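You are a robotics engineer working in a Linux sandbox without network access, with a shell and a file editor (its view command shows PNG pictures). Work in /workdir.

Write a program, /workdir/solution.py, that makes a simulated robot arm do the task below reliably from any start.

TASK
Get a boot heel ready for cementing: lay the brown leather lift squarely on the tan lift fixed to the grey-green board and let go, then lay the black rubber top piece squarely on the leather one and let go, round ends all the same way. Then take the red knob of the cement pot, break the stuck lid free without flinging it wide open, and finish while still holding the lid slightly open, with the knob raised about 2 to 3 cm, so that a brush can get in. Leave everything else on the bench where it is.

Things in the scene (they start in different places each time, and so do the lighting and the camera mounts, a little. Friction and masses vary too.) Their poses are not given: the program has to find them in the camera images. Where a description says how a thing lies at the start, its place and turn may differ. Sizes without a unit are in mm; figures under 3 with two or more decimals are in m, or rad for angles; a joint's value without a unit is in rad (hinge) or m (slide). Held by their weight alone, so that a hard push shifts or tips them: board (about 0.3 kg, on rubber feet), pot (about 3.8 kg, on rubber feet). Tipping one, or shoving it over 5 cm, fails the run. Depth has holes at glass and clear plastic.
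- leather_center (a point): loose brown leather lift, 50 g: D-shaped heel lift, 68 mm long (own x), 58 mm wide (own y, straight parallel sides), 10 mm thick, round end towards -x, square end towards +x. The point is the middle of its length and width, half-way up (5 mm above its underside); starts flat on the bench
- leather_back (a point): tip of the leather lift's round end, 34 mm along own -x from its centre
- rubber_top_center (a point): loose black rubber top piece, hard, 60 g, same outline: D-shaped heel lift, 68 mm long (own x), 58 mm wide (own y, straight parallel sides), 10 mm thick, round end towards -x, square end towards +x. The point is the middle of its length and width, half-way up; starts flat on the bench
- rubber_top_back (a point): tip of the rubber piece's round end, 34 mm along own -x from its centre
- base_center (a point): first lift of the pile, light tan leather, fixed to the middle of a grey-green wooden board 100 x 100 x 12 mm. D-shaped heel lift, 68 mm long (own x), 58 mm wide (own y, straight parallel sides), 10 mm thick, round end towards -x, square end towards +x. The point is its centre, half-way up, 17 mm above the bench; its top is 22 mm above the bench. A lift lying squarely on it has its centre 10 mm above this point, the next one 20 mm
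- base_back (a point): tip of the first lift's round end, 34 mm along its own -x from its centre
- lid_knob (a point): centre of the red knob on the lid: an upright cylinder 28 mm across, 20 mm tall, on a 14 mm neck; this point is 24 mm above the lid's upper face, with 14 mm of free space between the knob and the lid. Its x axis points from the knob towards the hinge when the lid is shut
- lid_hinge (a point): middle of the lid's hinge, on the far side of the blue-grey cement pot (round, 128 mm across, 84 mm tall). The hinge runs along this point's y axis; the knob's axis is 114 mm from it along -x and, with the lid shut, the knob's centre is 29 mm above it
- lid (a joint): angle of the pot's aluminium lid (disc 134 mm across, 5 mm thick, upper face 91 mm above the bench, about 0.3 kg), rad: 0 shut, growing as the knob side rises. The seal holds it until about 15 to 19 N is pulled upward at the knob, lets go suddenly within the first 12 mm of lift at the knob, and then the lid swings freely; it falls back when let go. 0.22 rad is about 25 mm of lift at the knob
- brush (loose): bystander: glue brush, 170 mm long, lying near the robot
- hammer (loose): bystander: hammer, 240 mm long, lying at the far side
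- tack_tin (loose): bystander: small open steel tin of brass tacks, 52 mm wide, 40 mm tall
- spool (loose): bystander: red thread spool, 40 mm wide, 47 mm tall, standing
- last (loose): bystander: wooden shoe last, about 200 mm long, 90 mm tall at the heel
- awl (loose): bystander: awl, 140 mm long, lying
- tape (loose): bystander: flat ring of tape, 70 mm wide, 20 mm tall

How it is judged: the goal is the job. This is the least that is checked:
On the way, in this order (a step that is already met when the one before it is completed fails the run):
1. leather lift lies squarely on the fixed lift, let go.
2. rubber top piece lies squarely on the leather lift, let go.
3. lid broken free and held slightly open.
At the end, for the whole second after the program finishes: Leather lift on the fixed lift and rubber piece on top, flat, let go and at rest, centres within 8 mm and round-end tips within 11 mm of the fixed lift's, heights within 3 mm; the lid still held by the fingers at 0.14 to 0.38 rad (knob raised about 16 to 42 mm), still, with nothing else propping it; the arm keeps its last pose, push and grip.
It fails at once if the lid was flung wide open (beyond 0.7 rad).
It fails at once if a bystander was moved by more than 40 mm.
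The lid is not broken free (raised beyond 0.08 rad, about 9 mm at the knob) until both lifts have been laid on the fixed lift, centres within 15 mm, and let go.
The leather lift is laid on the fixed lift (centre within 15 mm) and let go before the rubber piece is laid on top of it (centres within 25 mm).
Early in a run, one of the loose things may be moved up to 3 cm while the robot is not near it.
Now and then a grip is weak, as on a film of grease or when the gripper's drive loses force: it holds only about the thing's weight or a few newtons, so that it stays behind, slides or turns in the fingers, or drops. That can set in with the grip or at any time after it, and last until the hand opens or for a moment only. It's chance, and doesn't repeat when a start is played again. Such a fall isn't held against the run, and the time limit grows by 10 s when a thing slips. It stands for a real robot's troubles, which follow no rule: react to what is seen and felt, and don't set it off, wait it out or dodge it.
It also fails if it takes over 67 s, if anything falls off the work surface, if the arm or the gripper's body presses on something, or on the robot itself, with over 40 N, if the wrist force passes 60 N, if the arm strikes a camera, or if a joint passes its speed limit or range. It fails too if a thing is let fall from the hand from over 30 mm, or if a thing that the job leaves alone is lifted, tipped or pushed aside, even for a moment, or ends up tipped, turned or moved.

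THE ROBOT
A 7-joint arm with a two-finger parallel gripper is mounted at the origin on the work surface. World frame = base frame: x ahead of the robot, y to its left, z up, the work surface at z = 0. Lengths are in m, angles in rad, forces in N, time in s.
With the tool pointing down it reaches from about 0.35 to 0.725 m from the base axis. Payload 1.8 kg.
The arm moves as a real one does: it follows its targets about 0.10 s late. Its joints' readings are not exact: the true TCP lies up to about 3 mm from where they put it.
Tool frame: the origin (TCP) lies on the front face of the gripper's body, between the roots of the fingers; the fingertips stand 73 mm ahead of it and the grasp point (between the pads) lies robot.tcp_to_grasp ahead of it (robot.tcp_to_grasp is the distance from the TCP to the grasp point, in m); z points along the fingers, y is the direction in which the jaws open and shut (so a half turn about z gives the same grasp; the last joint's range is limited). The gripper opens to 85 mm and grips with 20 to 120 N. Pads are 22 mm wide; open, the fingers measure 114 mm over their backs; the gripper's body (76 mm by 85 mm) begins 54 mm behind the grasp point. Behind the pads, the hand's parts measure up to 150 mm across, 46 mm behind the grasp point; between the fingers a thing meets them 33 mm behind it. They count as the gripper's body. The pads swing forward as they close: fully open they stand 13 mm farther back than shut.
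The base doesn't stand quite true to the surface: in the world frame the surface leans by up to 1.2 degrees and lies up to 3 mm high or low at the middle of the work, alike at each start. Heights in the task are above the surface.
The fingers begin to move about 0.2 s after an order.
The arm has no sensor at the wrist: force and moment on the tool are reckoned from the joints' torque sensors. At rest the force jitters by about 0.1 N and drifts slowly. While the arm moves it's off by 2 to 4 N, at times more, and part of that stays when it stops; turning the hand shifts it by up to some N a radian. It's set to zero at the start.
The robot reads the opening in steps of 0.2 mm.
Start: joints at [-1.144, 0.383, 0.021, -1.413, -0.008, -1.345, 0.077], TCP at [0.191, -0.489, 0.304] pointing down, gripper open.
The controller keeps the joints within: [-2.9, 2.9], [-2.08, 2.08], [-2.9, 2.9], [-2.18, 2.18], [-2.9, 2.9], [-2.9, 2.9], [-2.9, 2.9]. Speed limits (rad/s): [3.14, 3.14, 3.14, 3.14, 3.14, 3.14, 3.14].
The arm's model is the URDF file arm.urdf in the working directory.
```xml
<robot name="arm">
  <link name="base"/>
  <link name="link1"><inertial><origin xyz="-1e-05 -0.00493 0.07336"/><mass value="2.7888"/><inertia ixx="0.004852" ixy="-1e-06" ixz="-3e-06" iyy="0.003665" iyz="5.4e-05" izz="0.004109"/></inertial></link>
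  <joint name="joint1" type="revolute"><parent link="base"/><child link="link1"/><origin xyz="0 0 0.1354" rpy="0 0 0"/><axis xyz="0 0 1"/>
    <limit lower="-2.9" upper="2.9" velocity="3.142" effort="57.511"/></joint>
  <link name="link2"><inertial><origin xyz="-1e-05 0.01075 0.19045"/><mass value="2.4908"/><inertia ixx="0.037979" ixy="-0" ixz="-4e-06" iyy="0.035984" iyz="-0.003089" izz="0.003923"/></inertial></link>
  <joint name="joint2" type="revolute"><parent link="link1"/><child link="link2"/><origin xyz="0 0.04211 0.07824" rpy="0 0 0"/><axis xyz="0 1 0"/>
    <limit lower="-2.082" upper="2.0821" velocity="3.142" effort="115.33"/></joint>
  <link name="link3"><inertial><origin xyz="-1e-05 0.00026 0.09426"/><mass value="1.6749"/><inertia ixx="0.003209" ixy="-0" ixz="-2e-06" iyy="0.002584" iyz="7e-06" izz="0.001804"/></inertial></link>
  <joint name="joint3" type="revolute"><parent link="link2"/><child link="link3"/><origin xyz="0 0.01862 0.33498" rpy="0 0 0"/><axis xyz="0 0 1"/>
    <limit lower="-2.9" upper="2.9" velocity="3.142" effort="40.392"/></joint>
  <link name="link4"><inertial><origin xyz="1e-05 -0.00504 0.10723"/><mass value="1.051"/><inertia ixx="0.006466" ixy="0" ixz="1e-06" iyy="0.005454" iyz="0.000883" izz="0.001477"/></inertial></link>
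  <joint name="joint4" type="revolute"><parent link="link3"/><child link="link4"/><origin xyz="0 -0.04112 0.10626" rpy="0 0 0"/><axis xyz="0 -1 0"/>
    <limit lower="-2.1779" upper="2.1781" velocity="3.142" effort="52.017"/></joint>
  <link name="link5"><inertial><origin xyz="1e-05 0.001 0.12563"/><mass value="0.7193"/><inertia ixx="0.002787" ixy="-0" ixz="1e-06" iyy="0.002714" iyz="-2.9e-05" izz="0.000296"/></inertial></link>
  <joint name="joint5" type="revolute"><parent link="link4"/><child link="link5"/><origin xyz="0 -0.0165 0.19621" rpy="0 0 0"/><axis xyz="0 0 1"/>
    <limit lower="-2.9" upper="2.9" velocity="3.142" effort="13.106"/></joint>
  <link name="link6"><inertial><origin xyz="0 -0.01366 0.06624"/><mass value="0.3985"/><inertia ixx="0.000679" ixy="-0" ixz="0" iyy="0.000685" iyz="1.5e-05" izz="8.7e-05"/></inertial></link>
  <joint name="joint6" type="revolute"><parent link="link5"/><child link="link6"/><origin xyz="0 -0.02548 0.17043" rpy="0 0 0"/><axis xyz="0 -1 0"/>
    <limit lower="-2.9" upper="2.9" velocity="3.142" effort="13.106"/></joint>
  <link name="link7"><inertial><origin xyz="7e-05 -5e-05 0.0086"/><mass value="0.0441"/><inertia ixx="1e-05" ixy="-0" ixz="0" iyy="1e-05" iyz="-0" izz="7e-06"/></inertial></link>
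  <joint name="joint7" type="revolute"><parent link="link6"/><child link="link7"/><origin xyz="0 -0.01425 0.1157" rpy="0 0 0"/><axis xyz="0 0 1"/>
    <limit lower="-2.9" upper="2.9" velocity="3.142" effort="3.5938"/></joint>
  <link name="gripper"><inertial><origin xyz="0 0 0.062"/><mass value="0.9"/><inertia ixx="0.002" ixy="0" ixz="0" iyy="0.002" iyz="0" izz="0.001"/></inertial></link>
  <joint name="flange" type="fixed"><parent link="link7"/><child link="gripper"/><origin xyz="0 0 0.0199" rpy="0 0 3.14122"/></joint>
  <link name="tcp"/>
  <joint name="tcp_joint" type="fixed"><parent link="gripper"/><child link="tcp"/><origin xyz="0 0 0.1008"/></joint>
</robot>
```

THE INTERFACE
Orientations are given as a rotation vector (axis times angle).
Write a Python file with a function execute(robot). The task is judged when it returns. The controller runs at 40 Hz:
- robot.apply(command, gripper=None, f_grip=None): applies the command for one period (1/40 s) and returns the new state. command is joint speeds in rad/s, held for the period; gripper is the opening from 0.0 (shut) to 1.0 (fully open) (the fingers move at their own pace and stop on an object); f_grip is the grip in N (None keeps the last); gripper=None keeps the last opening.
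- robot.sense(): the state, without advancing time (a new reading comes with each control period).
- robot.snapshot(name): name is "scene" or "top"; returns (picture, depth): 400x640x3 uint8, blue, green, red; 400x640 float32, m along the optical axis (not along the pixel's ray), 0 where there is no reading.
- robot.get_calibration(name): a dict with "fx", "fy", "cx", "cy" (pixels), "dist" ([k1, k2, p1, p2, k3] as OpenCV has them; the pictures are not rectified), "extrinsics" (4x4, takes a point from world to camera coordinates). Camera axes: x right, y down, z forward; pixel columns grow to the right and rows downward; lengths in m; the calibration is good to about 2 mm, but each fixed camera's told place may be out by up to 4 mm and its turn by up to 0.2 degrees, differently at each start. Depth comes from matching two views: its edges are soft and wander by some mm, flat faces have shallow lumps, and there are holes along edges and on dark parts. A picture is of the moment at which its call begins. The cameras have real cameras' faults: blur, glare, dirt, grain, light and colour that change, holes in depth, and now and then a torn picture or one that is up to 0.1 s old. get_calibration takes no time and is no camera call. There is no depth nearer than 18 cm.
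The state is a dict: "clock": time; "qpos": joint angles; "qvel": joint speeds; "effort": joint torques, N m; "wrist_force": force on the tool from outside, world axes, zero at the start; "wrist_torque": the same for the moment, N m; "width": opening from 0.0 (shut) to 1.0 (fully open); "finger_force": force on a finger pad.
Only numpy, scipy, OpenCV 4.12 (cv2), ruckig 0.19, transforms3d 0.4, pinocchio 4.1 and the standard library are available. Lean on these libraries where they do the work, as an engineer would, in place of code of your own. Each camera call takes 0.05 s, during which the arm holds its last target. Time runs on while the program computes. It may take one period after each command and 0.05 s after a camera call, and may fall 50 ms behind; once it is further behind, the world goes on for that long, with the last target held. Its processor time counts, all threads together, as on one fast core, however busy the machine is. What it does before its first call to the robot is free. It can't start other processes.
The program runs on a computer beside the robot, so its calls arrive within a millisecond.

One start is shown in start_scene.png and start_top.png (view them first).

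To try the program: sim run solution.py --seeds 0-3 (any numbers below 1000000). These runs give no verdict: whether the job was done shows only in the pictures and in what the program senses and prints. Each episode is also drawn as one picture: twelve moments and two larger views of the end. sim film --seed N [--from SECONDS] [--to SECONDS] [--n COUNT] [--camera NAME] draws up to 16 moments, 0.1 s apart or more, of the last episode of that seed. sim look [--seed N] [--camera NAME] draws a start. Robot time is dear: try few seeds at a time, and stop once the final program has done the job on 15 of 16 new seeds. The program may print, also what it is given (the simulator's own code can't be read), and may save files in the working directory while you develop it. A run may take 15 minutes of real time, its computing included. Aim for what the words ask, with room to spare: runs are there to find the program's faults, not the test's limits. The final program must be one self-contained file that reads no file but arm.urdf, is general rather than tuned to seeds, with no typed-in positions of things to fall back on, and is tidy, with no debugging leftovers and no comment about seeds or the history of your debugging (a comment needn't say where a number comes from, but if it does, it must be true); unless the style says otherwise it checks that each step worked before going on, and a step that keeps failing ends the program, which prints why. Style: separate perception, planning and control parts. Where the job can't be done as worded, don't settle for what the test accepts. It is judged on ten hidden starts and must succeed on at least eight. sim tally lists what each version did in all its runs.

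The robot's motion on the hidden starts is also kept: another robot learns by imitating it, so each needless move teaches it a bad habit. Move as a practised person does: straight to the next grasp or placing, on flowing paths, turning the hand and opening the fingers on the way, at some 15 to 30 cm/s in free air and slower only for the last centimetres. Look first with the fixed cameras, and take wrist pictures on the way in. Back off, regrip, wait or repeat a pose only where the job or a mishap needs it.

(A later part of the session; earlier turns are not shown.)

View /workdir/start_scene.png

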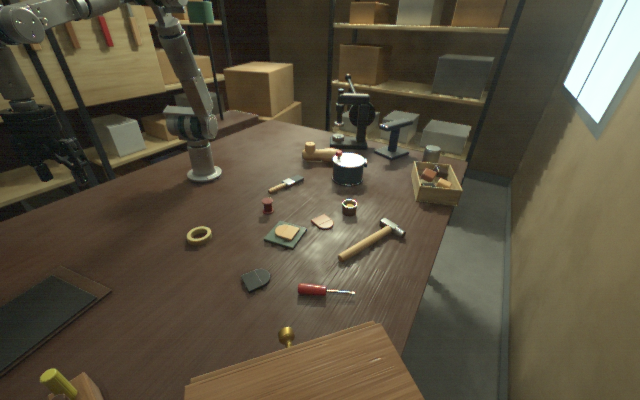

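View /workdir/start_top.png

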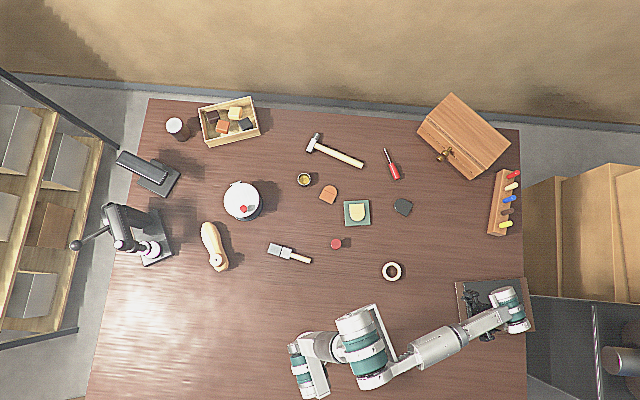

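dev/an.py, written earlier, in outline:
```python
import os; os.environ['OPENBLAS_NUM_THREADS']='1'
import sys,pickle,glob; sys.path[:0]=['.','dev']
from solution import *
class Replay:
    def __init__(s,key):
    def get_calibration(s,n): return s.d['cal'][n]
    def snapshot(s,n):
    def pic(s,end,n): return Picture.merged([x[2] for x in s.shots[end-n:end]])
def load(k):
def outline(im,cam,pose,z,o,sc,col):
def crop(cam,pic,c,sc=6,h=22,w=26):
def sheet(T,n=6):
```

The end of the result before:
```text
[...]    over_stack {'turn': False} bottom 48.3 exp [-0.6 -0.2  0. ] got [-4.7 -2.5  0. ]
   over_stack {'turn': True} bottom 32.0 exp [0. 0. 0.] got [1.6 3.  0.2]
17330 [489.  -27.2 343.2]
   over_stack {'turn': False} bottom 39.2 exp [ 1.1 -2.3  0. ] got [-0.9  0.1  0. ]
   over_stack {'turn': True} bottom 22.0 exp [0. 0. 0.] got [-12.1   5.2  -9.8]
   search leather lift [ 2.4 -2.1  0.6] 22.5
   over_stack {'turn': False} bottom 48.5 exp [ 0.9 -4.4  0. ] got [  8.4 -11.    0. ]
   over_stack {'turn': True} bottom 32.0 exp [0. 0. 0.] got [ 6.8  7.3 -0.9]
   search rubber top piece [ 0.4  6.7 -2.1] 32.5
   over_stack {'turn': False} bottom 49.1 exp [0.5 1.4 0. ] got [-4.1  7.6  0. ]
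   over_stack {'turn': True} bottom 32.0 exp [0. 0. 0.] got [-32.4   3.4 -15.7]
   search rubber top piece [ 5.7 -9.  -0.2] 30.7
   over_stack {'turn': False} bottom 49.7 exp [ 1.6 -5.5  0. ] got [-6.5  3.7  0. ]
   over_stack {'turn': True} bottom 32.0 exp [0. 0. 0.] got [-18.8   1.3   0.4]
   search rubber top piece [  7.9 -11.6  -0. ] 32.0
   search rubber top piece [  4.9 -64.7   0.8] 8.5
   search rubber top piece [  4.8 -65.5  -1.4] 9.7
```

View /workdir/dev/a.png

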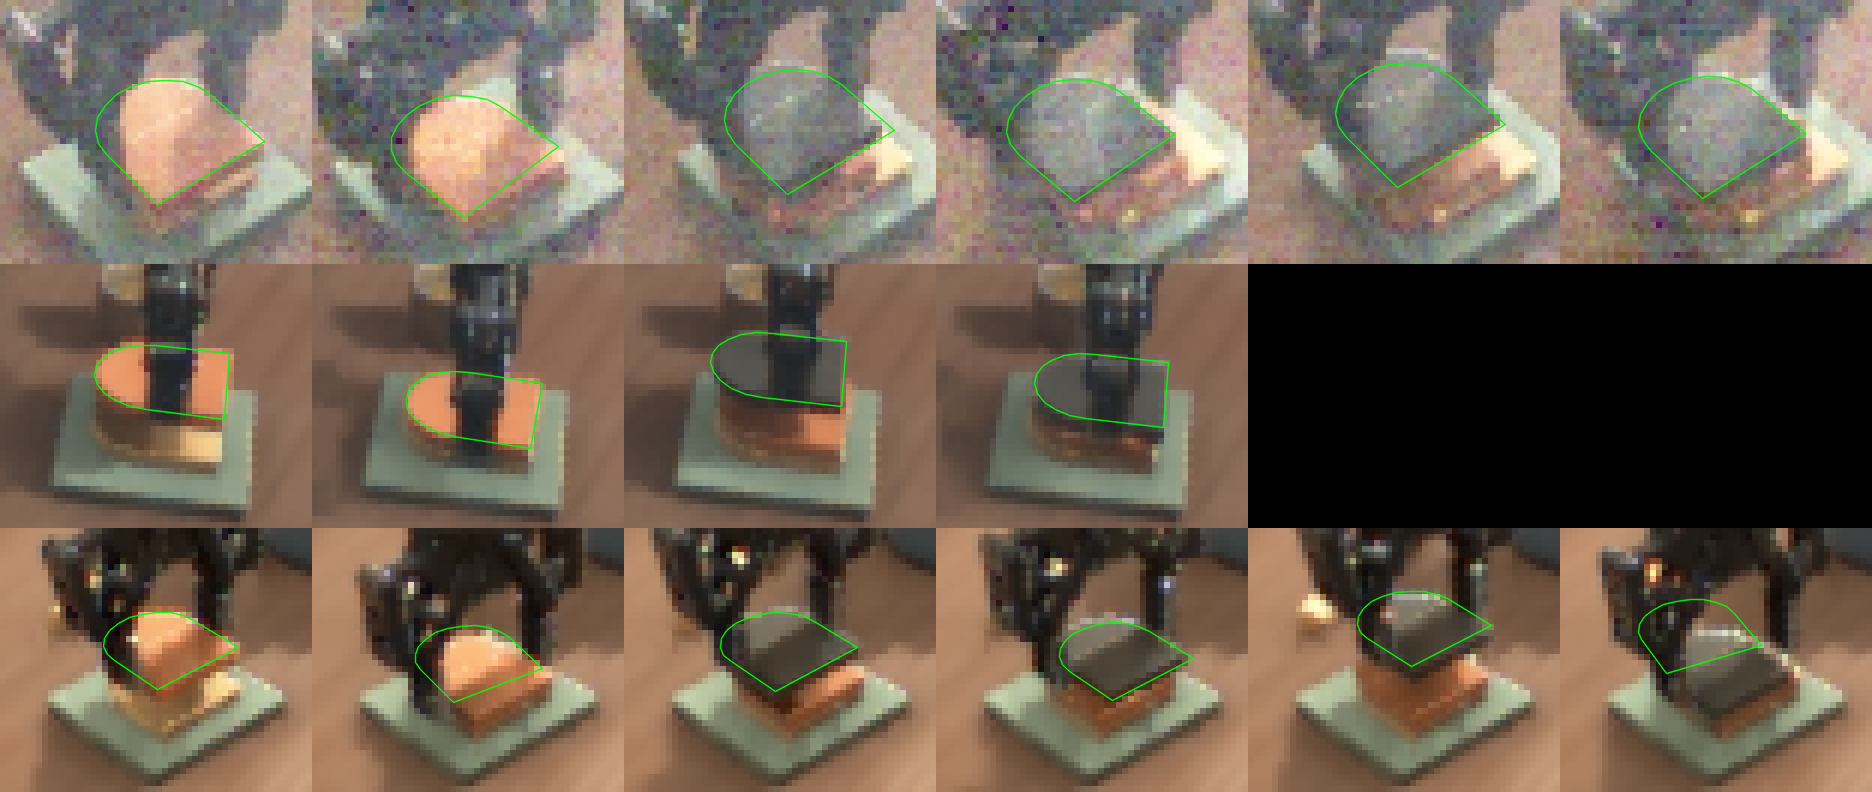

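```bash
cd /workdir; cat > dev/hand.py <<'E'
import sys; sys.path.insert(0,'dev')
from an import *
G0=dict(padw=11,padt=8,tip=0,spw=19.5,spr=5,fow=13.5,forr=6.5,cow=13.5,cor=6,drw=10,drr=6,basr=37.5,basz=30,bw=19,by=38,bz=60,bw2=15,by2=20,bz2=72,ey=0,ez=0,fz=20,topz=-11)
def parts(opening,g):
    lat=opening*500-5.5;v=np.array([lat,math.sqrt(57.5**2-lat**2)]);S=np.array([13.2,60.9]);F=S+v;C=F+(18,-6.5);D=np.array([30.6,54.9])
    a=math.atan2(v[1],v[0])-math.atan2(44,37);E=D+np.array([[math.cos(a),-math.sin(a)],[math.sin(a),math.cos(a)]])@(31.5+g['ey'],-3.76+g['ez'])
    ring=np.array([heading(t) for t in np.arange(8)*np.pi/4+np.pi/8])*1.04
    rnd=lambda P,r:(np.array(P)[:,None]+r*ring).reshape(-1,2)
    pad=F+np.array([(-7.5,7),(-7.5,44.5+g['tip']),(-7.5+g['padt'],44.5+g['tip']),(-7.5+g['padt'],7)])
    prof=[(pad,g['padw']),(rnd([S,F],g['spr']),g['spw']),(rnd([F,C],g['forr']),g['fow']),(np.r_[rnd([F],g['forr']),[F+(0,g['fz'])]],g['padw']),(rnd([C,E],g['cor']),g['cow']),(rnd([D,E],g['drr']),g['drw'])]
    out=[]
    for p,w in prof:
        for sg in(1,-1): out.append(np.array([(x,sg*y,z) for y,z in p for x in(w,-w)]))
    cyl=[(*(g['basr']*heading(t)),z) for t in np.arange(16)*np.pi/8 for z in(g['topz'],g['basz'])]
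    box=lambda w,y,z:[(a*w,b*y,z) for a in(1,-1) for b in(1,-1)]
    out+=[np.array(cyl),np.array(box(g['bw'],g['by'],g['basz'])+box(g['bw'],g['by'],g['bz'])+box(g['bw2'],g['by2'],g['bz2']))]
    return [(p-(0,0,162.6))/1000 for p in out]
def polys(cam,pose,opening,g):
    R=pin.rpy.rpyToMatrix(np.pi,pose[4],pose[3]);P=parts(opening,g);uv=cam.project(np.vstack(P)@R.T+pose[:3])
    return [cv2.convexHull(np.float32(x))[:,0] for x in np.split(uv,np.cumsum([len(p) for p in P])[:-1])]
if __name__=='__main__':
    T=[];d=pickle.load(open('data/e1.pk','rb'));cam=Camera(d['cal']['scene'])
    class R:
        def sense(s): return d['shots'][0][1]
    arm=Arm(R(),pin.buildModelFromUrdf('arm.urdf'),d['shots'][0][1]['qpos'],[0,0,0])
    for k in(8,11,14,17,29,32):
        s=d['shots'][k][1];pose=arm._pose_of(s['qpos']);pic=Picture.merged([x[2] for x in d['shots'][k:k+2]]);pic.colour=255*(pic.colour/255)**.6
        im,o=crop(cam,pic,pose[:3]+(0,0,.07),10,36,30);m=np.zeros(im.shape[:2],np.uint8)
        for p in polys(cam,pose,s['width']*.085,G0): cv2.fillConvexPoly(m,((p-o+.5)*10).astype(np.int32),255)
        cv2.drawContours(im,cv2.findContours(m,cv2.RETR_LIST,cv2.CHAIN_APPROX_NONE)[0],-1,(0,255,0),1);T.append(im)
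    sheet(T,3)
E
python3 dev/hand.py
```

View /workdir/dev/a.png

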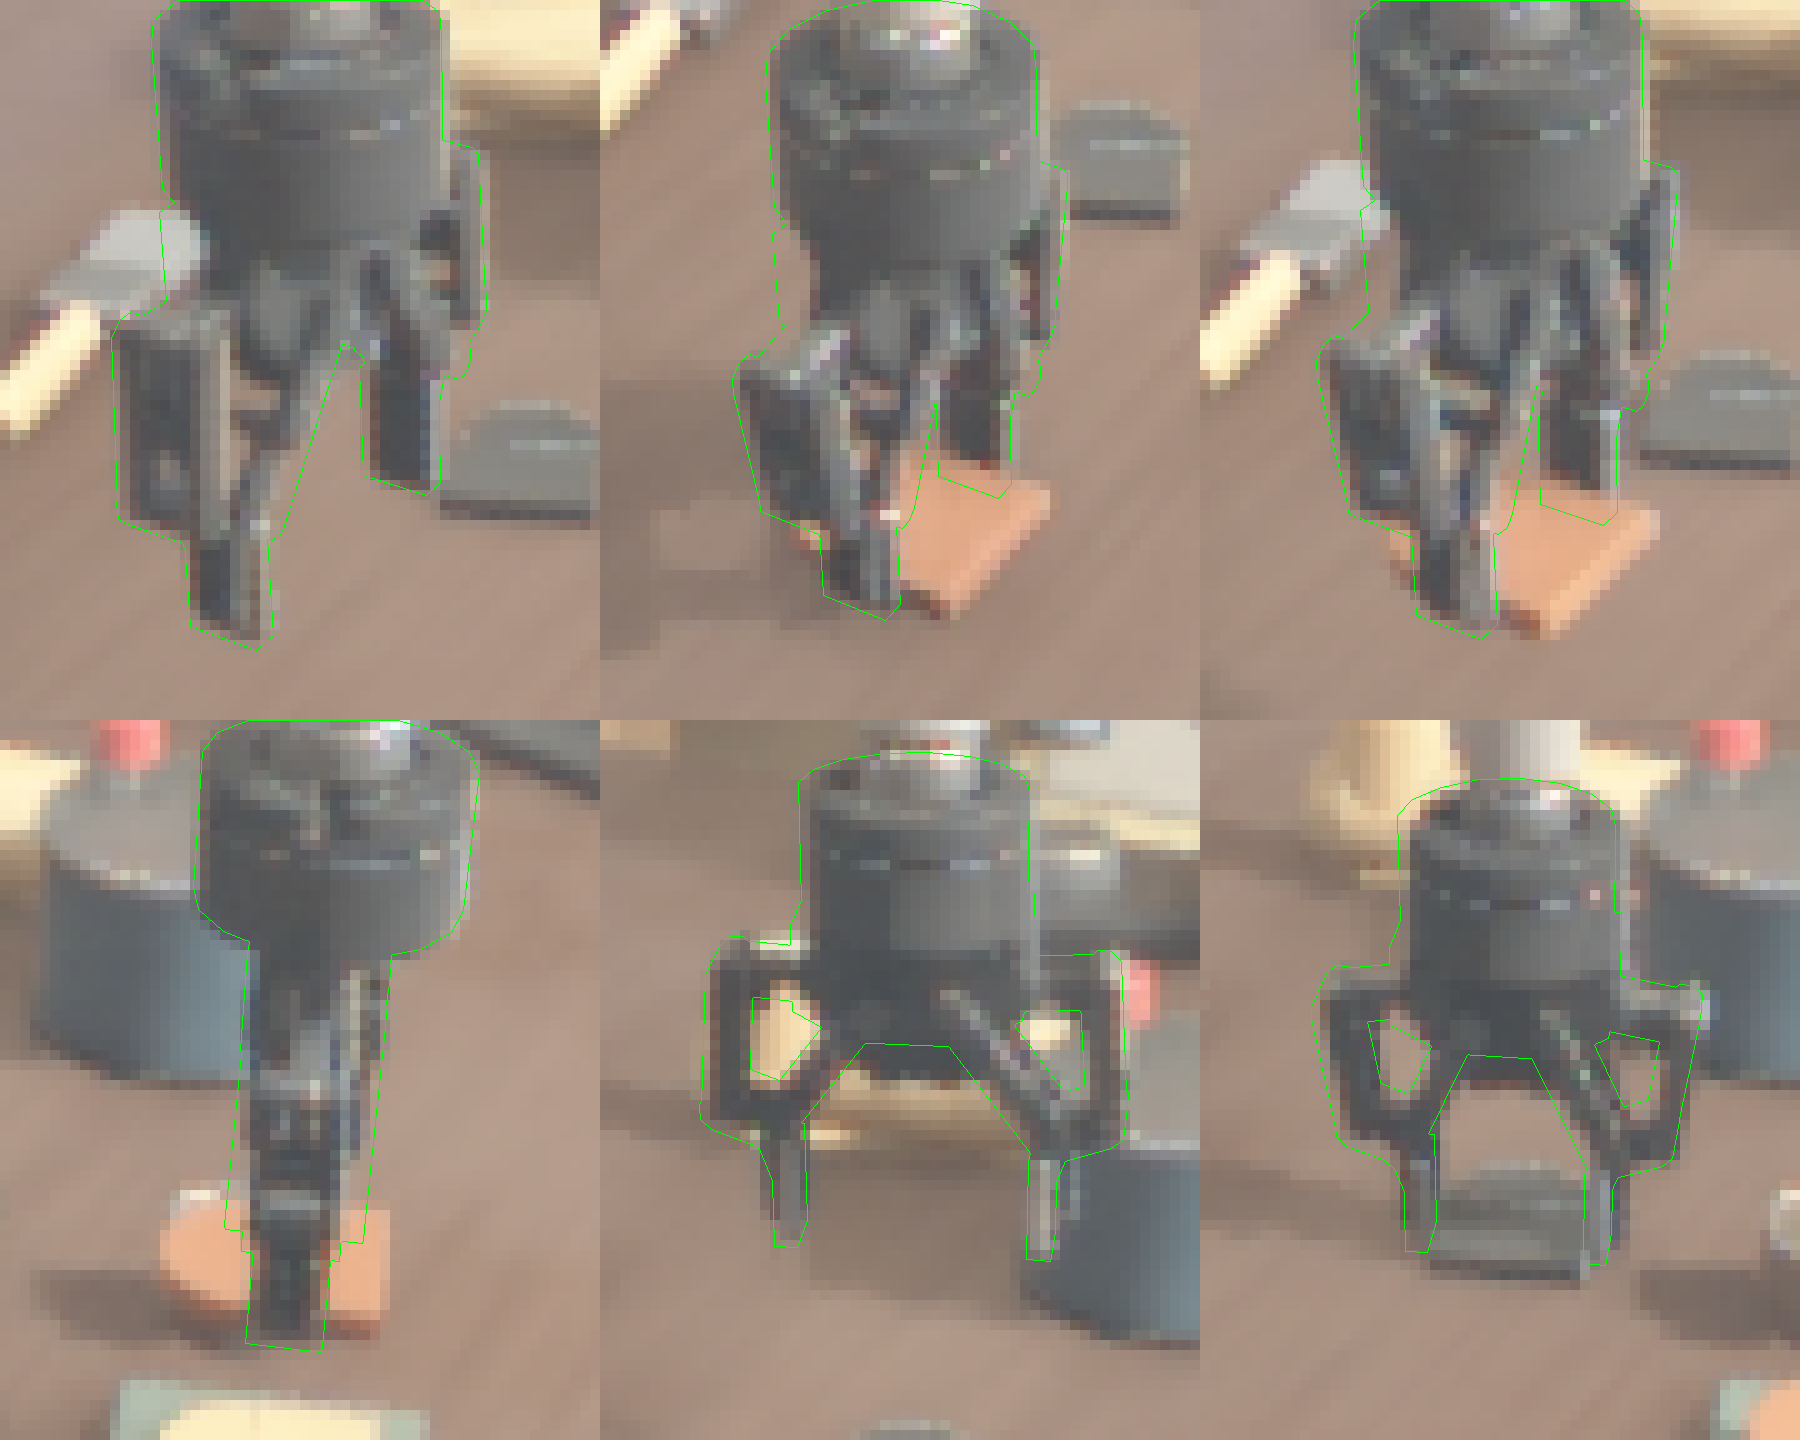

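```bash
cd /workdir; cat > dev/sil.py <<'E'
import sys; sys.path.insert(0,'dev')
from hand import *
S=4
def render(P,o,shape,S=S):
    m=np.zeros((shape[0]*S,shape[1]*S),np.uint8)
    for p in P: cv2.fillConvexPoly(m,np.rint(((p-o+.5)*S-.5)*16).astype(np.int32),255,cv2.LINE_8,4)
    return cv2.GaussianBlur(m.astype(np.float32)/255,(0,0),.9*S)
def hp(x): return x-cv2.GaussianBlur(x,(0,0),2.)
def sil(cam,img,bg,pose,opening,g,start=None,S=S,held=False,dbg=False):
    P=polys(cam,pose,opening,g);uv=np.vstack(P);o=(uv.min(0)-7).astype(int);e=(uv.max(0)+8).astype(int)
    o[1]=int(cam.project(pose[:3]+(0,0,.15))[0,1])
    I,B=[cv2.GaussianBlur(x[o[1]:e[1],o[0]:e[0]].mean(2),(0,0),.5) for x in(img,bg)];A=render(P,o,I.shape,S)
    v,u=np.indices(I.shape).astype(np.float32)
    al=lambda d:cv2.remap(A,(u-np.float32(d[0])+.5)*S-.5,(v-np.float32(d[1])+.5)*S-.5,cv2.INTER_LINEAR,borderMode=cv2.BORDER_REPLICATE)
    use=np.ones(I.shape,bool)
    if held:
        c=cam.project(pose[:3]+(0,0,.008))[0]-o;r=.045*275/np.linalg.norm(cam.position-pose[:3]);use=np.hypot((u-c[0])/r,(v-c[1])/r/.7)>1.1
    y=hp(I)
    if start is None:
        a=al((0,0));h=np.median(I[a>.9]);b=np.median(I[a<.1]/np.maximum(B[a<.1],1))*B
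        C=[(np.abs(hp(I-(b+(h-b)*al((du,dv)))))[use].mean(),du,dv) for du in range(-3,4) for dv in range(-3,4)];start=min(C)[1:]
    d=np.array(start,float);w=None
    for it in range(8):
        a=al(d)
        if w is None: band=use&(cv2.dilate(((a>.1)&(a<.9)).astype(np.uint8),np.ones((3,3)))>0);w=np.ones(band.sum());X=np.c_[hp(a)[band],hp((1-a)*B)[band]];c=np.linalg.lstsq(X,y[band],rcond=None)[0]
        con=np.float32(c[0])-np.float32(c[1])*B
        gu,gv=(al(d+(.25,0))-al(d-(.25,0)))*2,(al(d+(0,.25))-al(d-(0,.25)))*2
        X=np.stack([hp(x)[band] for x in(a,(1-a)*B,gu*con,gv*con,np.hypot(gu,gv)*con)],1).astype(float)
        H=(X.T*w)@X;c=np.linalg.solve(H,(X.T*w)@y[band]);r=y[band]-X@c;s=1.5*np.median(abs(r));w=1/(1+(r/(2*s))**2);d+=np.clip(c[2:4],-.7,.7)
        if abs(c[2:4]).max()<.01 and it>1:break
    sd=np.sqrt(np.diag(np.linalg.inv(H))[2:4])*s
    return d,np.abs(r).mean()/np.abs(y[band]).mean(),sd,c[4]
def views(keys):
    V=[];model=pin.buildModelFromUrdf('arm.urdf')
    class R:
        def sense(s): return dict(wrist_force=np.zeros(3))
    arm=Arm(R(),model,np.zeros(7),[0,0,0])
    for k in keys:
        if k=='e1': d=pickle.load(open('data/e1.pk','rb'));sh=d['shots'];cal=d['cal']
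        else: r=Replay(glob.glob('data/r*'+k+'*')[0]);sh=r.shots;cal=r.d['cal']
        cam=Camera(cal['scene']);sc=[x for x in sh if x[0]=='scene'];bg=Picture.merged([x[2] for x in sc[:3]]).colour;last=-1
        for i,(n,s,f) in enumerate(sc):
            pose=arm._pose_of(s['qpos'])
            if s['clock']<1.5 or s['clock']-last<.3 or np.abs(s['qvel']).max()>.12 or pose[2]>.12:continue
            last=s['clock'];fr=[x[2] for x in sc[i:i+2] if x[1]['clock']-last<.06]
            V.append(dict(k=k,t=last,cam=cam,img=Picture.merged(fr).colour,bg=bg,pose=pose,op=s['width']*.085+(.002 if .6<s['width']<.68 else 0),held=.6<s['width']<.68))
    return V
def table(V,g):
    for v in V:
        v['d'],q,sd,dil=sil(v['cam'],v['img'],v['bg'],v['pose'],v['op'],g,held=v['held'])
        print(v['k'],'%.1f'%v['t'],v['pose'][:4]*[1e3,1e3,1e3,57.3],'%.0f'%(v['op']*1e3),'d %.2f %.2f q %.2f sd %.2f %.2f dil %.2f'%(*v['d'],q,*sd,dil))
def tune(V,g,rounds=3):
    def cost(g): return np.mean([sil(v['cam'],v['img'],v['bg'],v['pose'],v['op'],g,v['d'],6,v['held'])[1] for v in V])
    best=cost(g);print(best)
    for step in(3,1.5,1.5,.7)[-rounds:]:
        for k in g:
            if k in('padw','tip','topz','basr'):continue
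            for sg in(1,-1):
                ok=False
                while True:
                    h=dict(g);h[k]+=sg*step;c=cost(h)
                    if c<best-2e-4:best,g,ok=c,h,True
                    else:break
                if ok:break
        print(best,{k:round(v,1) for k,v in g.items()},flush=True)
    return g
if __name__=='__main__':
    V=views(['e1','30907','97535_','17330']);table(V,G0);g=tune([v for i,v in enumerate(V) if v['k'] in('e1','97535_') or i%3==0],dict(G0),4);table(V,g)
E
time python3 dev/sil.py
```

```text
e1 2.9 [ 573.8 -130.3   94.3  359.5] 80 d -0.05 0.41 q 0.65 sd 0.08 0.15 dil -1.65
e1 6.5 [ 574.2 -128.8   -5.6  359.6] 58 d -0.05 -5.22 q 0.81 sd 0.11 0.27 dil -0.24
e1 7.6 [ 573.8 -132.1   81.2  359.2] 57 d -0.30 -4.12 q 0.71 sd 0.10 0.26 dil -0.82
e1 9.0 [703.9  -7.8  81.4  18.2] 57 d 0.12 1.15 q 0.67 sd 0.09 0.25 dil -0.76
e1 10.0 [703.3  -8.9  40.5  18.2] 57 d 0.52 0.97 q 0.68 sd 0.09 0.21 dil -0.75
e1 10.8 [702.9  -8.8  23.4  18.3] 57 d 0.47 0.92 q 0.65 sd 0.09 0.19 dil -0.71
e1 13.9 [703.8 -10.   88.6  18.1] 80 d 0.34 0.22 q 0.75 sd 0.09 0.26 dil -0.94
e1 18.4 [523.   76.2  -7.5 291.1] 60 d 0.86 0.44 q 0.59 sd 0.05 0.08 dil -0.53
e1 19.5 [524.5  77.6  81.2 290.7] 58 d 0.87 0.84 q 0.72 sd 0.07 0.08 dil -0.47
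30907 6.7 [ 594.6 -224.    34.6  340.5] 57 d -0.16 -2.04 q 0.84 sd 0.10 0.18 dil -0.56
30907 7.7 [ 586.9 -221.6   16.5  340.7] 68 d -0.01 -0.97 q 0.84 sd 0.10 0.18 dil -0.60
30907 14.6 [ 595.1 -224.1   46.7  340.8] 58 d -0.22 -2.49 q 0.84 sd 0.10 0.17 dil -0.53
30907 15.5 [ 584.1 -220.5   29.9  340.7] 69 d -0.36 -2.25 q 0.86 sd 0.10 0.18 dil -0.36
30907 21.0 [ 594.9 -224.9   49.2  340.5] 58 d 0.00 -0.12 q 0.81 sd 0.11 0.19 dil -1.24
30907 22.0 [ 589.3 -219.4   29.6  340.7] 69 d -0.27 -2.05 q 0.83 sd 0.09 0.15 dil -0.49
30907 27.4 [ 595.4 -220.1   44.2  340.6] 59 d 0.05 0.31 q 0.85 sd 0.13 0.20 dil -0.86
30907 28.4 [ 586.1 -218.2   31.1  340.7] 69 d 0.01 -1.25 q 0.89 sd 0.12 0.20 dil -0.68
30907 33.9 [ 596.6 -222.4   48.4  340.5] 58 d -0.23 -2.15 q 0.82 sd 0.09 0.16 dil -0.56
30907 34.9 [ 588.5 -219.    29.4  340.7] 69 d -0.18 -1.95 q 0.84 sd 0.09 0.16 dil -0.54
30907 40.5 [ 597.3 -221.5   48.1  340.6] 59 d -0.18 -1.84 q 0.81 sd 0.09 0.14 dil -0.66
30907 41.5 [ 582.8 -218.8   29.5  340.7] 69 d -0.23 -2.03 q 0.81 sd 0.08 0.15 dil -0.48
97535_ 5.4 [ 575.1 -132.5   83.2  359.4] 56 d -0.35 -0.85 q 0.66 sd 0.10 0.24 dil -1.26
97535_ 8.6 [703.3  -7.8  34.8  18.3] 57 d 0.52 0.83 q 0.65 sd 0.09 0.23 dil -0.83
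97535_ 9.6 [703.2  -9.4  15.9  18.3] 68 d 0.36 0.48 q 0.71 sd 0.07 0.17 dil -0.90
97535_ 13.6 [701.6  -7.9  43.3  18.6] 58 d 0.51 1.03 q 0.65 sd 0.09 0.22 dil -0.85
97535_ 14.6 [706.3  -6.2  26.5  18.2] 69 d 0.06 2.47 q 0.87 sd 0.23 0.53 dil -2.00
97535_ 18.4 [503.  303.5 118.  344.9] 25 d 0.83 0.81 q 0.72 sd 0.12 0.20 dil -0.15
97535_ 21.6 [502.  303.7 119.7 345.2] 26 d 1.30 1.35 q 0.82 sd 0.13 0.20 dil 0.41
97535_ 22.7 [501.7 303.8 119.4 345.1] 26 d 1.13 1.03 q 0.78 sd 0.13 0.20 dil 0.27
17330 5.8 [494.6 -31.3  34.3 342.9] 57 d 0.43 -0.87 q 0.65 sd 0.08 0.12 dil -1.13
17330 6.8 [496.5 -33.6  15.6 343.4] 68 d 0.32 -1.03 q 0.70 sd 0.07 0.11 dil -1.10
17330 15.4 [492.  -39.4  46.2 162.9] 58 d 1.80 0.48 q 0.77 sd 0.09 0.12 dil -0.35
17330 16.4 [488.3 -21.6  27.9 163.5] 69 d 0.66 -0.00 q 0.79 sd 0.08 0.13 dil -1.02
17330 21.5 [495.5 -26.1  47.1 163.2] 58 d 1.66 0.12 q 0.65 sd 0.10 0.11 dil -0.50
17330 27.6 [496.2 -30.1  48.  163.4] 58 d 1.24 1.11 q 0.72 sd 0.10 0.12 dil -0.13
17330 28.6 [498.6 -43.7  28.2 163.1] 69 d 0.70 -0.67 q 0.77 sd 0.08 0.13 dil -1.03
0.7337443661912049
0.6585946892023008 {'padw': 11, 'padt': 8, 'tip': 0, 'spw': 16.5, 'spr': 5, 'fow': 4.5, 'forr': 6.5, 'cow': 13.5, 'cor': 6, 'drw': 4, 'drr': 6, 'basr': 37.5, 'basz': 33, 'bw': 19, 'by': 32, 'bz': 66, 'bw2': 21, 'by2': 17, 'bz2': 78, 'ey': 0, 'ez': 3, 'fz': 20, 'topz': -11}
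0.6435104537258065 {'padw': 11, 'padt': 9.5, 'tip': 0, 'spw': 16.5, 'spr': 5, 'fow': 7.5, 'forr': 5.0, 'cow': 13.5, 'cor': 6, 'drw': 5.5, 'drr': 6, 'basr': 37.5, 'basz': 34.5, 'bw': 16.0, 'by': 32, 'bz': 66, 'bw2': 21, 'by2': 17, 'bz2': 78, 'ey': 0, 'ez': 3, 'fz': 20, 'topz': -11}
0.6416205902715489 {'padw': 11, 'padt': 8.0, 'tip': 0, 'spw': 16.5, 'spr': 5, 'fow': 9.0, 'forr': 5.0, 'cow': 13.5, 'cor': 6, 'drw': 5.5, 'drr': 6, 'basr': 37.5, 'basz': 34.5, 'bw': 16.0, 'by': 32, 'bz': 67.5, 'bw2': 21, 'by2': 17, 'bz2': 79.5, 'ey': 0, 'ez': 3, 'fz': 20, 'topz': -11}
0.6401484665106344 {'padw': 11, 'padt': 7.3, 'tip': 0, 'spw': 16.5, 'spr': 5, 'fow': 9.0, 'forr': 5.0, 'cow': 13.5, 'cor': 6, 'drw': 5.5, 'drr': 6, 'basr': 37.5, 'basz': 35.2, 'bw': 15.3, 'by': 32, 'bz': 67.5, 'bw2': 20.3, 'by2': 17, 'bz2': 79.5, 'ey': 0, 'ez': 3, 'fz': 20, 'topz': -11}
e1 2.9 [ 573.8 -130.3   94.3  359.5] 80 d -0.19 0.68 q 0.57 sd 0.07 0.14 dil -1.73
e1 6.5 [ 574.2 -128.8   -5.6  359.6] 58 d -0.15 -2.01 q 0.67 sd 0.08 0.19 dil -1.04
e1 7.6 [ 573.8 -132.1   81.2  359.2] 57 d -0.23 -0.75 q 0.59 sd 0.08 0.20 dil -1.53
e1 9.0 [703.9  -7.8  81.4  18.2] 57 d 0.03 -1.15 q 0.62 sd 0.06 0.14 dil -0.27
e1 10.0 [703.3  -8.9  40.5  18.2] 57 d 0.32 -1.18 q 0.62 sd 0.06 0.13 dil -0.27
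e1 10.8 [702.9  -8.8  23.4  18.3] 57 d 0.26 -1.07 q 0.59 sd 0.06 0.12 dil -0.34
e1 13.9 [703.8 -10.   88.6  18.1] 80 d 0.15 -0.89 q 0.64 sd 0.05 0.13 dil -0.67
e1 18.4 [523.   76.2  -7.5 291.1] 60 d 0.77 0.43 q 0.45 sd 0.03 0.05 dil -0.32
e1 19.5 [524.5  77.6  81.2 290.7] 58 d 0.70 0.21 q 0.58 sd 0.04 0.05 dil -0.25
30907 6.7 [ 594.6 -224.    34.6  340.5] 57 d -0.34 -1.82 q 0.71 sd 0.06 0.10 dil -0.43
30907 7.7 [ 586.9 -221.6   16.5  340.7] 68 d -0.33 -1.66 q 0.75 sd 0.06 0.10 dil -0.38
30907 14.6 [ 595.1 -224.1   46.7  340.8] 58 d -0.36 -2.00 q 0.65 sd 0.05 0.08 dil -0.41
30907 15.5 [ 584.1 -220.5   29.9  340.7] 69 d -0.41 -2.02 q 0.75 sd 0.06 0.10 dil -0.24
30907 21.0 [ 594.9 -224.9   49.2  340.5] 58 d -0.23 -1.85 q 0.65 sd 0.05 0.08 dil -0.46
30907 22.0 [ 589.3 -219.4   29.6  340.7] 69 d -0.33 -2.01 q 0.70 sd 0.05 0.09 dil -0.34
30907 27.4 [ 595.4 -220.1   44.2  340.6] 59 d -0.46 -1.78 q 0.64 sd 0.05 0.08 dil -0.49
30907 28.4 [ 586.1 -218.2   31.1  340.7] 69 d -0.41 -2.08 q 0.75 sd 0.06 0.10 dil -0.25
30907 33.9 [ 596.6 -222.4   48.4  340.5] 58 d -0.37 -1.59 q 0.62 sd 0.05 0.08 dil -0.47
30907 34.9 [ 588.5 -219.    29.4  340.7] 69 d -0.38 -2.19 q 0.73 sd 0.06 0.09 dil -0.21
30907 40.5 [ 597.3 -221.5   48.1  340.6] 59 d -0.33 -1.72 q 0.64 sd 0.05 0.08 dil -0.43
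30907 41.5 [ 582.8 -218.8   29.5  340.7] 69 d -0.36 -2.23 q 0.75 sd 0.06 0.10 dil -0.18
97535_ 5.4 [ 575.1 -132.5   83.2  359.4] 56 d -0.22 -0.76 q 0.52 sd 0.06 0.15 dil -1.31
97535_ 8.6 [703.3  -7.8  34.8  18.3] 57 d 0.26 -1.17 q 0.59 sd 0.06 0.13 dil -0.38
97535_ 9.6 [703.2  -9.4  15.9  18.3] 68 d 0.29 -0.26 q 0.67 sd 0.07 0.16 dil -0.80
97535_ 13.6 [701.6  -7.9  43.3  18.6] 58 d 0.32 -1.04 q 0.58 sd 0.06 0.12 dil -0.29
97535_ 14.6 [706.3  -6.2  26.5  18.2] 69 d 0.19 -0.83 q 0.69 sd 0.07 0.15 dil -0.63
97535_ 18.4 [503.  303.5 118.  344.9] 25 d 0.79 -0.02 q 0.68 sd 0.09 0.13 dil 0.13
97535_ 21.6 [502.  303.7 119.7 345.2] 26 d 0.96 0.43 q 0.76 sd 0.11 0.14 dil 0.43
97535_ 22.7 [501.7 303.8 119.4 345.1] 26 d 1.03 0.20 q 0.71 sd 0.09 0.13 dil 0.44
17330 5.8 [494.6 -31.3  34.3 342.9] 57 d 0.50 -0.87 q 0.52 sd 0.05 0.07 dil -0.67
17330 6.8 [496.5 -33.6  15.6 343.4] 68 d 0.43 -0.85 q 0.59 sd 0.04 0.07 dil -0.82
17330 15.4 [492.  -39.4  46.2 162.9] 58 d 0.90 -1.11 q 0.51 sd 0.04 0.06 dil -0.64
17330 16.4 [488.3 -21.6  27.9 163.5] 69 d 0.35 -0.75 q 0.63 sd 0.05 0.07 dil -0.64
17330 21.5 [495.5 -26.1  47.1 163.2] 58 d 0.67 -1.25 q 0.51 sd 0.05 0.06 dil -0.65
17330 27.6 [496.2 -30.1  48.  163.4] 58 d -0.06 -0.65 q 0.48 sd 0.04 0.06 dil -0.74
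17330 28.6 [498.6 -43.7  28.2 163.1] 69 d 0.50 -0.82 q 0.66 sd 0.05 0.08 dil -0.71

real	0m16.006s
user	0m15.409s
sys	0m0.445s
```

```bash
cd /workdir; python3 - <<'E'
s=open('dev/sil.py').read()
a=s.index("def sil(");b=s.index("def views(")
s=s[:a]+'''HP=float(os.environ.get('HP',3));PRE=float(os.environ.get('PRE',.7))
def hp(x): return x-cv2.GaussianBlur(x,(0,0),HP)
def sil(cam,img,bg,pose,opening,g,start=None,S=S,held=False,dbg=False):
    P=polys(cam,pose,opening,g);uv=np.vstack(P);o=(uv.min(0)-7).astype(int);e=(uv.max(0)+8).astype(int)
    o[1]=int(cam.project(pose[:3]+(0,0,.15))[0,1])
    I,B=[cv2.GaussianBlur(x[o[1]:e[1],o[0]:e[0]],(0,0),PRE) for x in(img,bg)];A=render(P,o,I.shape,S)
    v,u=np.indices(I.shape[:2]).astype(np.float32)
    al=lambda d:cv2.remap(A,(u-np.float32(d[0])+.5)*S-.5,(v-np.float32(d[1])+.5)*S-.5,cv2.INTER_LINEAR,borderMode=cv2.BORDER_REPLICATE)
    use=np.ones(I.shape[:2],bool)
    if held:
        c=cam.project(pose[:3]+(0,0,.008))[0]-o;r=.045*275/np.linalg.norm(cam.position-pose[:3]);use=np.hypot((u-c[0])/r,(v-c[1])/r/.7)>1.1
    a=al((0,0));inn=I[a>.9];out=I[(a<.05)]
    C=np.cov(inn.T)+1*np.eye(3);ev,E=np.linalg.eigh(C);grey=E[:,2]*np.sign(E[:,2].sum())
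    dirn=np.median(out,0)-np.median(inn,0);ax=dirn-grey*(grey@dirn);ax/=np.linalg.norm(ax)
    if os.environ.get('AX')=='lda': ax=np.linalg.solve(C,dirn);ax/=np.linalg.norm(ax)
    if os.environ.get('AX')=='rb': ax=np.array([-.7,0,.7])
    ax=np.float32(ax);h=np.median(inn@ax);I=I@ax-h;B=B@ax-h
    y=hp(I)
    if start is None:
        C=[(np.abs(hp(I-B*(1-al((du,dv)))))[use].mean(),du,dv) for du in range(-3,4) for dv in range(-3,4)];start=min(C)[1:]
    d=np.array(start,float);w=None
    for it in range(8):
        a=al(d)
        if w is None: band=use&(cv2.dilate(((a>.1)&(a<.9)).astype(np.uint8),np.ones((3,3)))>0);w=np.ones(band.sum());X=np.c_[hp(a)[band],hp((1-a)*B)[band]];c=np.linalg.lstsq(X,y[band],rcond=None)[0]
        con=np.float32(c[0])-np.float32(c[1])*B
        gu,gv=(al(d+(.25,0))-al(d-(.25,0)))*2,(al(d+(0,.25))-al(d-(0,.25)))*2
        X=np.stack([hp(x)[band] for x in(a,(1-a)*B,gu*con,gv*con,np.hypot(gu,gv)*con)],1).astype(float)
        H=(X.T*w)@X;c=np.linalg.solve(H,(X.T*w)@y[band]);r=y[band]-X@c;s=1.5*np.median(abs(r));w=1/(1+(r/(2*s))**2);d+=np.clip(c[2:4],-.7,.7)
        if abs(c[2:4]).max()<.01 and it>1:break
    sd=np.sqrt(np.diag(np.linalg.inv(H))[2:4])*s
    if dbg is not False:
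        t=np.zeros((64,180));k=np.median(abs(B[a<.1]))
        for j,x in enumerate((I,(1-a)*B,I-(1-a)*B+k/2)): x=x[:64,:60];t[:x.shape[0],60*j:60*j+x.shape[1]]=x/k*160+30
        dbg.append(cv2.resize(t.clip(0,255).astype(np.uint8),None,fx=3,fy=3,interpolation=cv2.INTER_NEAREST))
    return d,np.abs(r).mean()/np.abs(y[band]).mean(),sd,c[4]
'''+s[b:]
s=s.replace("(0,0),.9*S)","(0,0),1.05*S)").replace("    for v in V:\n        v['d']","    T=[]\n    for v in V:\n        v['d']").replace("held=v['held'])\n","held=v['held'],dbg=T)\n").replace("def tune(","    sheet(T[:9]+T[9:30:3]+T[-8:],3)\ndef tune(")
s=s.replace("table(V,G0);g=tune","G0.update({'spw': 17.5, 'fow': 9.0, 'forr': 6.0, 'drw': 6.5, 'basz': 34, 'bw': 17, 'by': 32, 'bz': 67.5, 'bw2': 19, 'by2': 17, 'bz2': 78});table(V,G0);g=tune")
open('dev/sil.py','w').write(s)
E
time python3 dev/sil.py | tail -42
```

View /workdir/dev/a.png

```text
17330 28.6 [498.6 -43.7  28.2 163.1] 69 d 0.90 -0.90 q 0.64 sd 0.08 0.11 dil -0.33
0.6019987189262278
0.5668269601303104 {'padw': 11, 'padt': 11, 'tip': 0, 'spw': 14.5, 'spr': 5, 'fow': 9.0, 'forr': 6.0, 'cow': 13.5, 'cor': 6, 'drw': 6.5, 'drr': 9, 'basr': 37.5, 'basz': 37, 'bw': 14, 'by': 32, 'bz': 67.5, 'bw2': 19, 'by2': 17, 'bz2': 78, 'ey': 0, 'ez': -3, 'fz': 20, 'topz': -11}
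0.562109455675342 {'padw': 11, 'padt': 11, 'tip': 0, 'spw': 14.5, 'spr': 5, 'fow': 7.5, 'forr': 6.0, 'cow': 13.5, 'cor': 6, 'drw': 5.0, 'drr': 9, 'basr': 37.5, 'basz': 37, 'bw': 15.5, 'by': 32, 'bz': 66.0, 'bw2': 19, 'by2': 15.5, 'bz2': 79.5, 'ey': 0, 'ez': -3, 'fz': 20, 'topz': -11}
0.558714152769893 {'padw': 11, 'padt': 11, 'tip': 0, 'spw': 14.5, 'spr': 6.5, 'fow': 7.5, 'forr': 6.0, 'cow': 13.5, 'cor': 6, 'drw': 5.0, 'drr': 7.5, 'basr': 37.5, 'basz': 37, 'bw': 15.5, 'by': 32, 'bz': 64.5, 'bw2': 19, 'by2': 15.5, 'bz2': 79.5, 'ey': -1.5, 'ez': -3, 'fz': 20, 'topz': -11}
0.555695436300806 {'padw': 11, 'padt': 10.3, 'tip': 0, 'spw': 14.5, 'spr': 5.8, 'fow': 7.5, 'forr': 4.6, 'cow': 13.5, 'cor': 6, 'drw': 3.6, 'drr': 7.5, 'basr': 37.5, 'basz': 36.3, 'bw': 15.5, 'by': 32, 'bz': 64.5, 'bw2': 19, 'by2': 15.5, 'bz2': 79.5, 'ey': -1.5, 'ez': -3, 'fz': 20, 'topz': -11}
e1 2.9 [ 573.8 -130.3   94.3  359.5] 80 d 0.76 -0.00 q 0.42 sd 0.03 0.06 dil -0.65
e1 6.5 [ 574.2 -128.8   -5.6  359.6] 58 d 0.56 0.67 q 0.52 sd 0.05 0.11 dil -0.51
e1 7.6 [ 573.8 -132.1   81.2  359.2] 57 d 0.69 0.42 q 0.48 sd 0.05 0.10 dil -0.35
e1 9.0 [703.9  -7.8  81.4  18.2] 57 d 0.35 -1.95 q 0.36 sd 0.04 0.08 dil 0.23
e1 10.0 [703.3  -8.9  40.5  18.2] 57 d 0.38 -1.57 q 0.36 sd 0.03 0.07 dil -0.31
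e1 10.8 [702.9  -8.8  23.4  18.3] 57 d 0.43 -1.85 q 0.43 sd 0.04 0.09 dil -0.01
e1 13.9 [703.8 -10.   88.6  18.1] 80 d 0.40 -2.12 q 0.43 sd 0.04 0.07 dil -0.02
e1 18.4 [523.   76.2  -7.5 291.1] 60 d 0.95 0.34 q 0.39 sd 0.03 0.04 dil -0.27
e1 19.5 [524.5  77.6  81.2 290.7] 58 d 0.89 0.88 q 0.46 sd 0.04 0.05 dil -0.29
30907 6.7 [ 594.6 -224.    34.6  340.5] 57 d -0.18 -1.70 q 0.62 sd 0.06 0.09 dil -0.43
30907 7.7 [ 586.9 -221.6   16.5  340.7] 68 d -0.16 -2.51 q 0.84 sd 0.10 0.15 dil 0.12
30907 14.6 [ 595.1 -224.1   46.7  340.8] 58 d -0.31 -1.53 q 0.62 sd 0.06 0.10 dil -0.46
30907 15.5 [ 584.1 -220.5   29.9  340.7] 69 d -0.28 -1.87 q 0.80 sd 0.08 0.12 dil -0.18
30907 21.0 [ 594.9 -224.9   49.2  340.5] 58 d -0.12 -1.55 q 0.61 sd 0.06 0.09 dil -0.57
30907 22.0 [ 589.3 -219.4   29.6  340.7] 69 d -0.57 -1.62 q 0.80 sd 0.08 0.13 dil -0.23
30907 27.4 [ 595.4 -220.1   44.2  340.6] 59 d -0.38 -1.79 q 0.61 sd 0.06 0.08 dil -0.32
30907 28.4 [ 586.1 -218.2   31.1  340.7] 69 d 0.00 -1.49 q 0.76 sd 0.07 0.12 dil -0.39
30907 33.9 [ 596.6 -222.4   48.4  340.5] 58 d -0.27 -1.78 q 0.60 sd 0.06 0.08 dil -0.35
30907 34.9 [ 588.5 -219.    29.4  340.7] 69 d -0.58 -1.67 q 0.86 sd 0.11 0.17 dil -0.34
30907 40.5 [ 597.3 -221.5   48.1  340.6] 59 d -0.32 -1.98 q 0.64 sd 0.06 0.09 dil -0.31
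30907 41.5 [ 582.8 -218.8   29.5  340.7] 69 d -0.36 -1.48 q 0.76 sd 0.07 0.11 dil -0.31
97535_ 5.4 [ 575.1 -132.5   83.2  359.4] 56 d 0.78 0.08 q 0.36 sd 0.03 0.07 dil -0.30
97535_ 8.6 [703.3  -7.8  34.8  18.3] 57 d 0.62 -1.52 q 0.42 sd 0.04 0.10 dil -0.34
97535_ 9.6 [703.2  -9.4  15.9  18.3] 68 d 0.51 -1.11 q 0.65 sd 0.06 0.13 dil -0.31
97535_ 13.6 [701.6  -7.9  43.3  18.6] 58 d 0.30 -1.49 q 0.34 sd 0.04 0.08 dil -0.16
97535_ 14.6 [706.3  -6.2  26.5  18.2] 69 d 0.33 -2.61 q 0.69 sd 0.08 0.16 dil 0.45
97535_ 18.4 [503.  303.5 118.  344.9] 25 d 1.68 0.73 q 0.84 sd 0.14 0.21 dil 0.66
97535_ 21.6 [502.  303.7 119.7 345.2] 26 d 1.33 1.38 q 0.75 sd 0.16 0.17 dil 0.66
97535_ 22.7 [501.7 303.8 119.4 345.1] 26 d 1.61 1.43 q 0.65 sd 0.13 0.13 dil 0.91
17330 5.8 [494.6 -31.3  34.3 342.9] 57 d 0.52 -0.25 q 0.83 sd 0.14 0.19 dil -0.22
17330 6.8 [496.5 -33.6  15.6 343.4] 68 d 1.22 -0.63 q 0.79 sd 0.10 0.15 dil -0.33
17330 15.4 [492.  -39.4  46.2 162.9] 58 d 0.95 -0.88 q 0.71 sd 0.10 0.14 dil -0.48
17330 16.4 [488.3 -21.6  27.9 163.5] 69 d 0.96 0.05 q 0.76 sd 0.09 0.13 dil -0.64
17330 21.5 [495.5 -26.1  47.1 163.2] 58 d 1.02 -0.64 q 0.65 sd 0.09 0.12 dil -0.45
17330 27.6 [496.2 -30.1  48.  163.4] 58 d 0.03 -0.13 q 0.57 sd 0.07 0.09 dil -0.62
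17330 28.6 [498.6 -43.7  28.2 163.1] 69 d 0.75 -0.53 q 0.62 sd 0.07 0.10 dil -0.55

real	0m17.366s
user	0m16.862s
sys	0m0.423s
```

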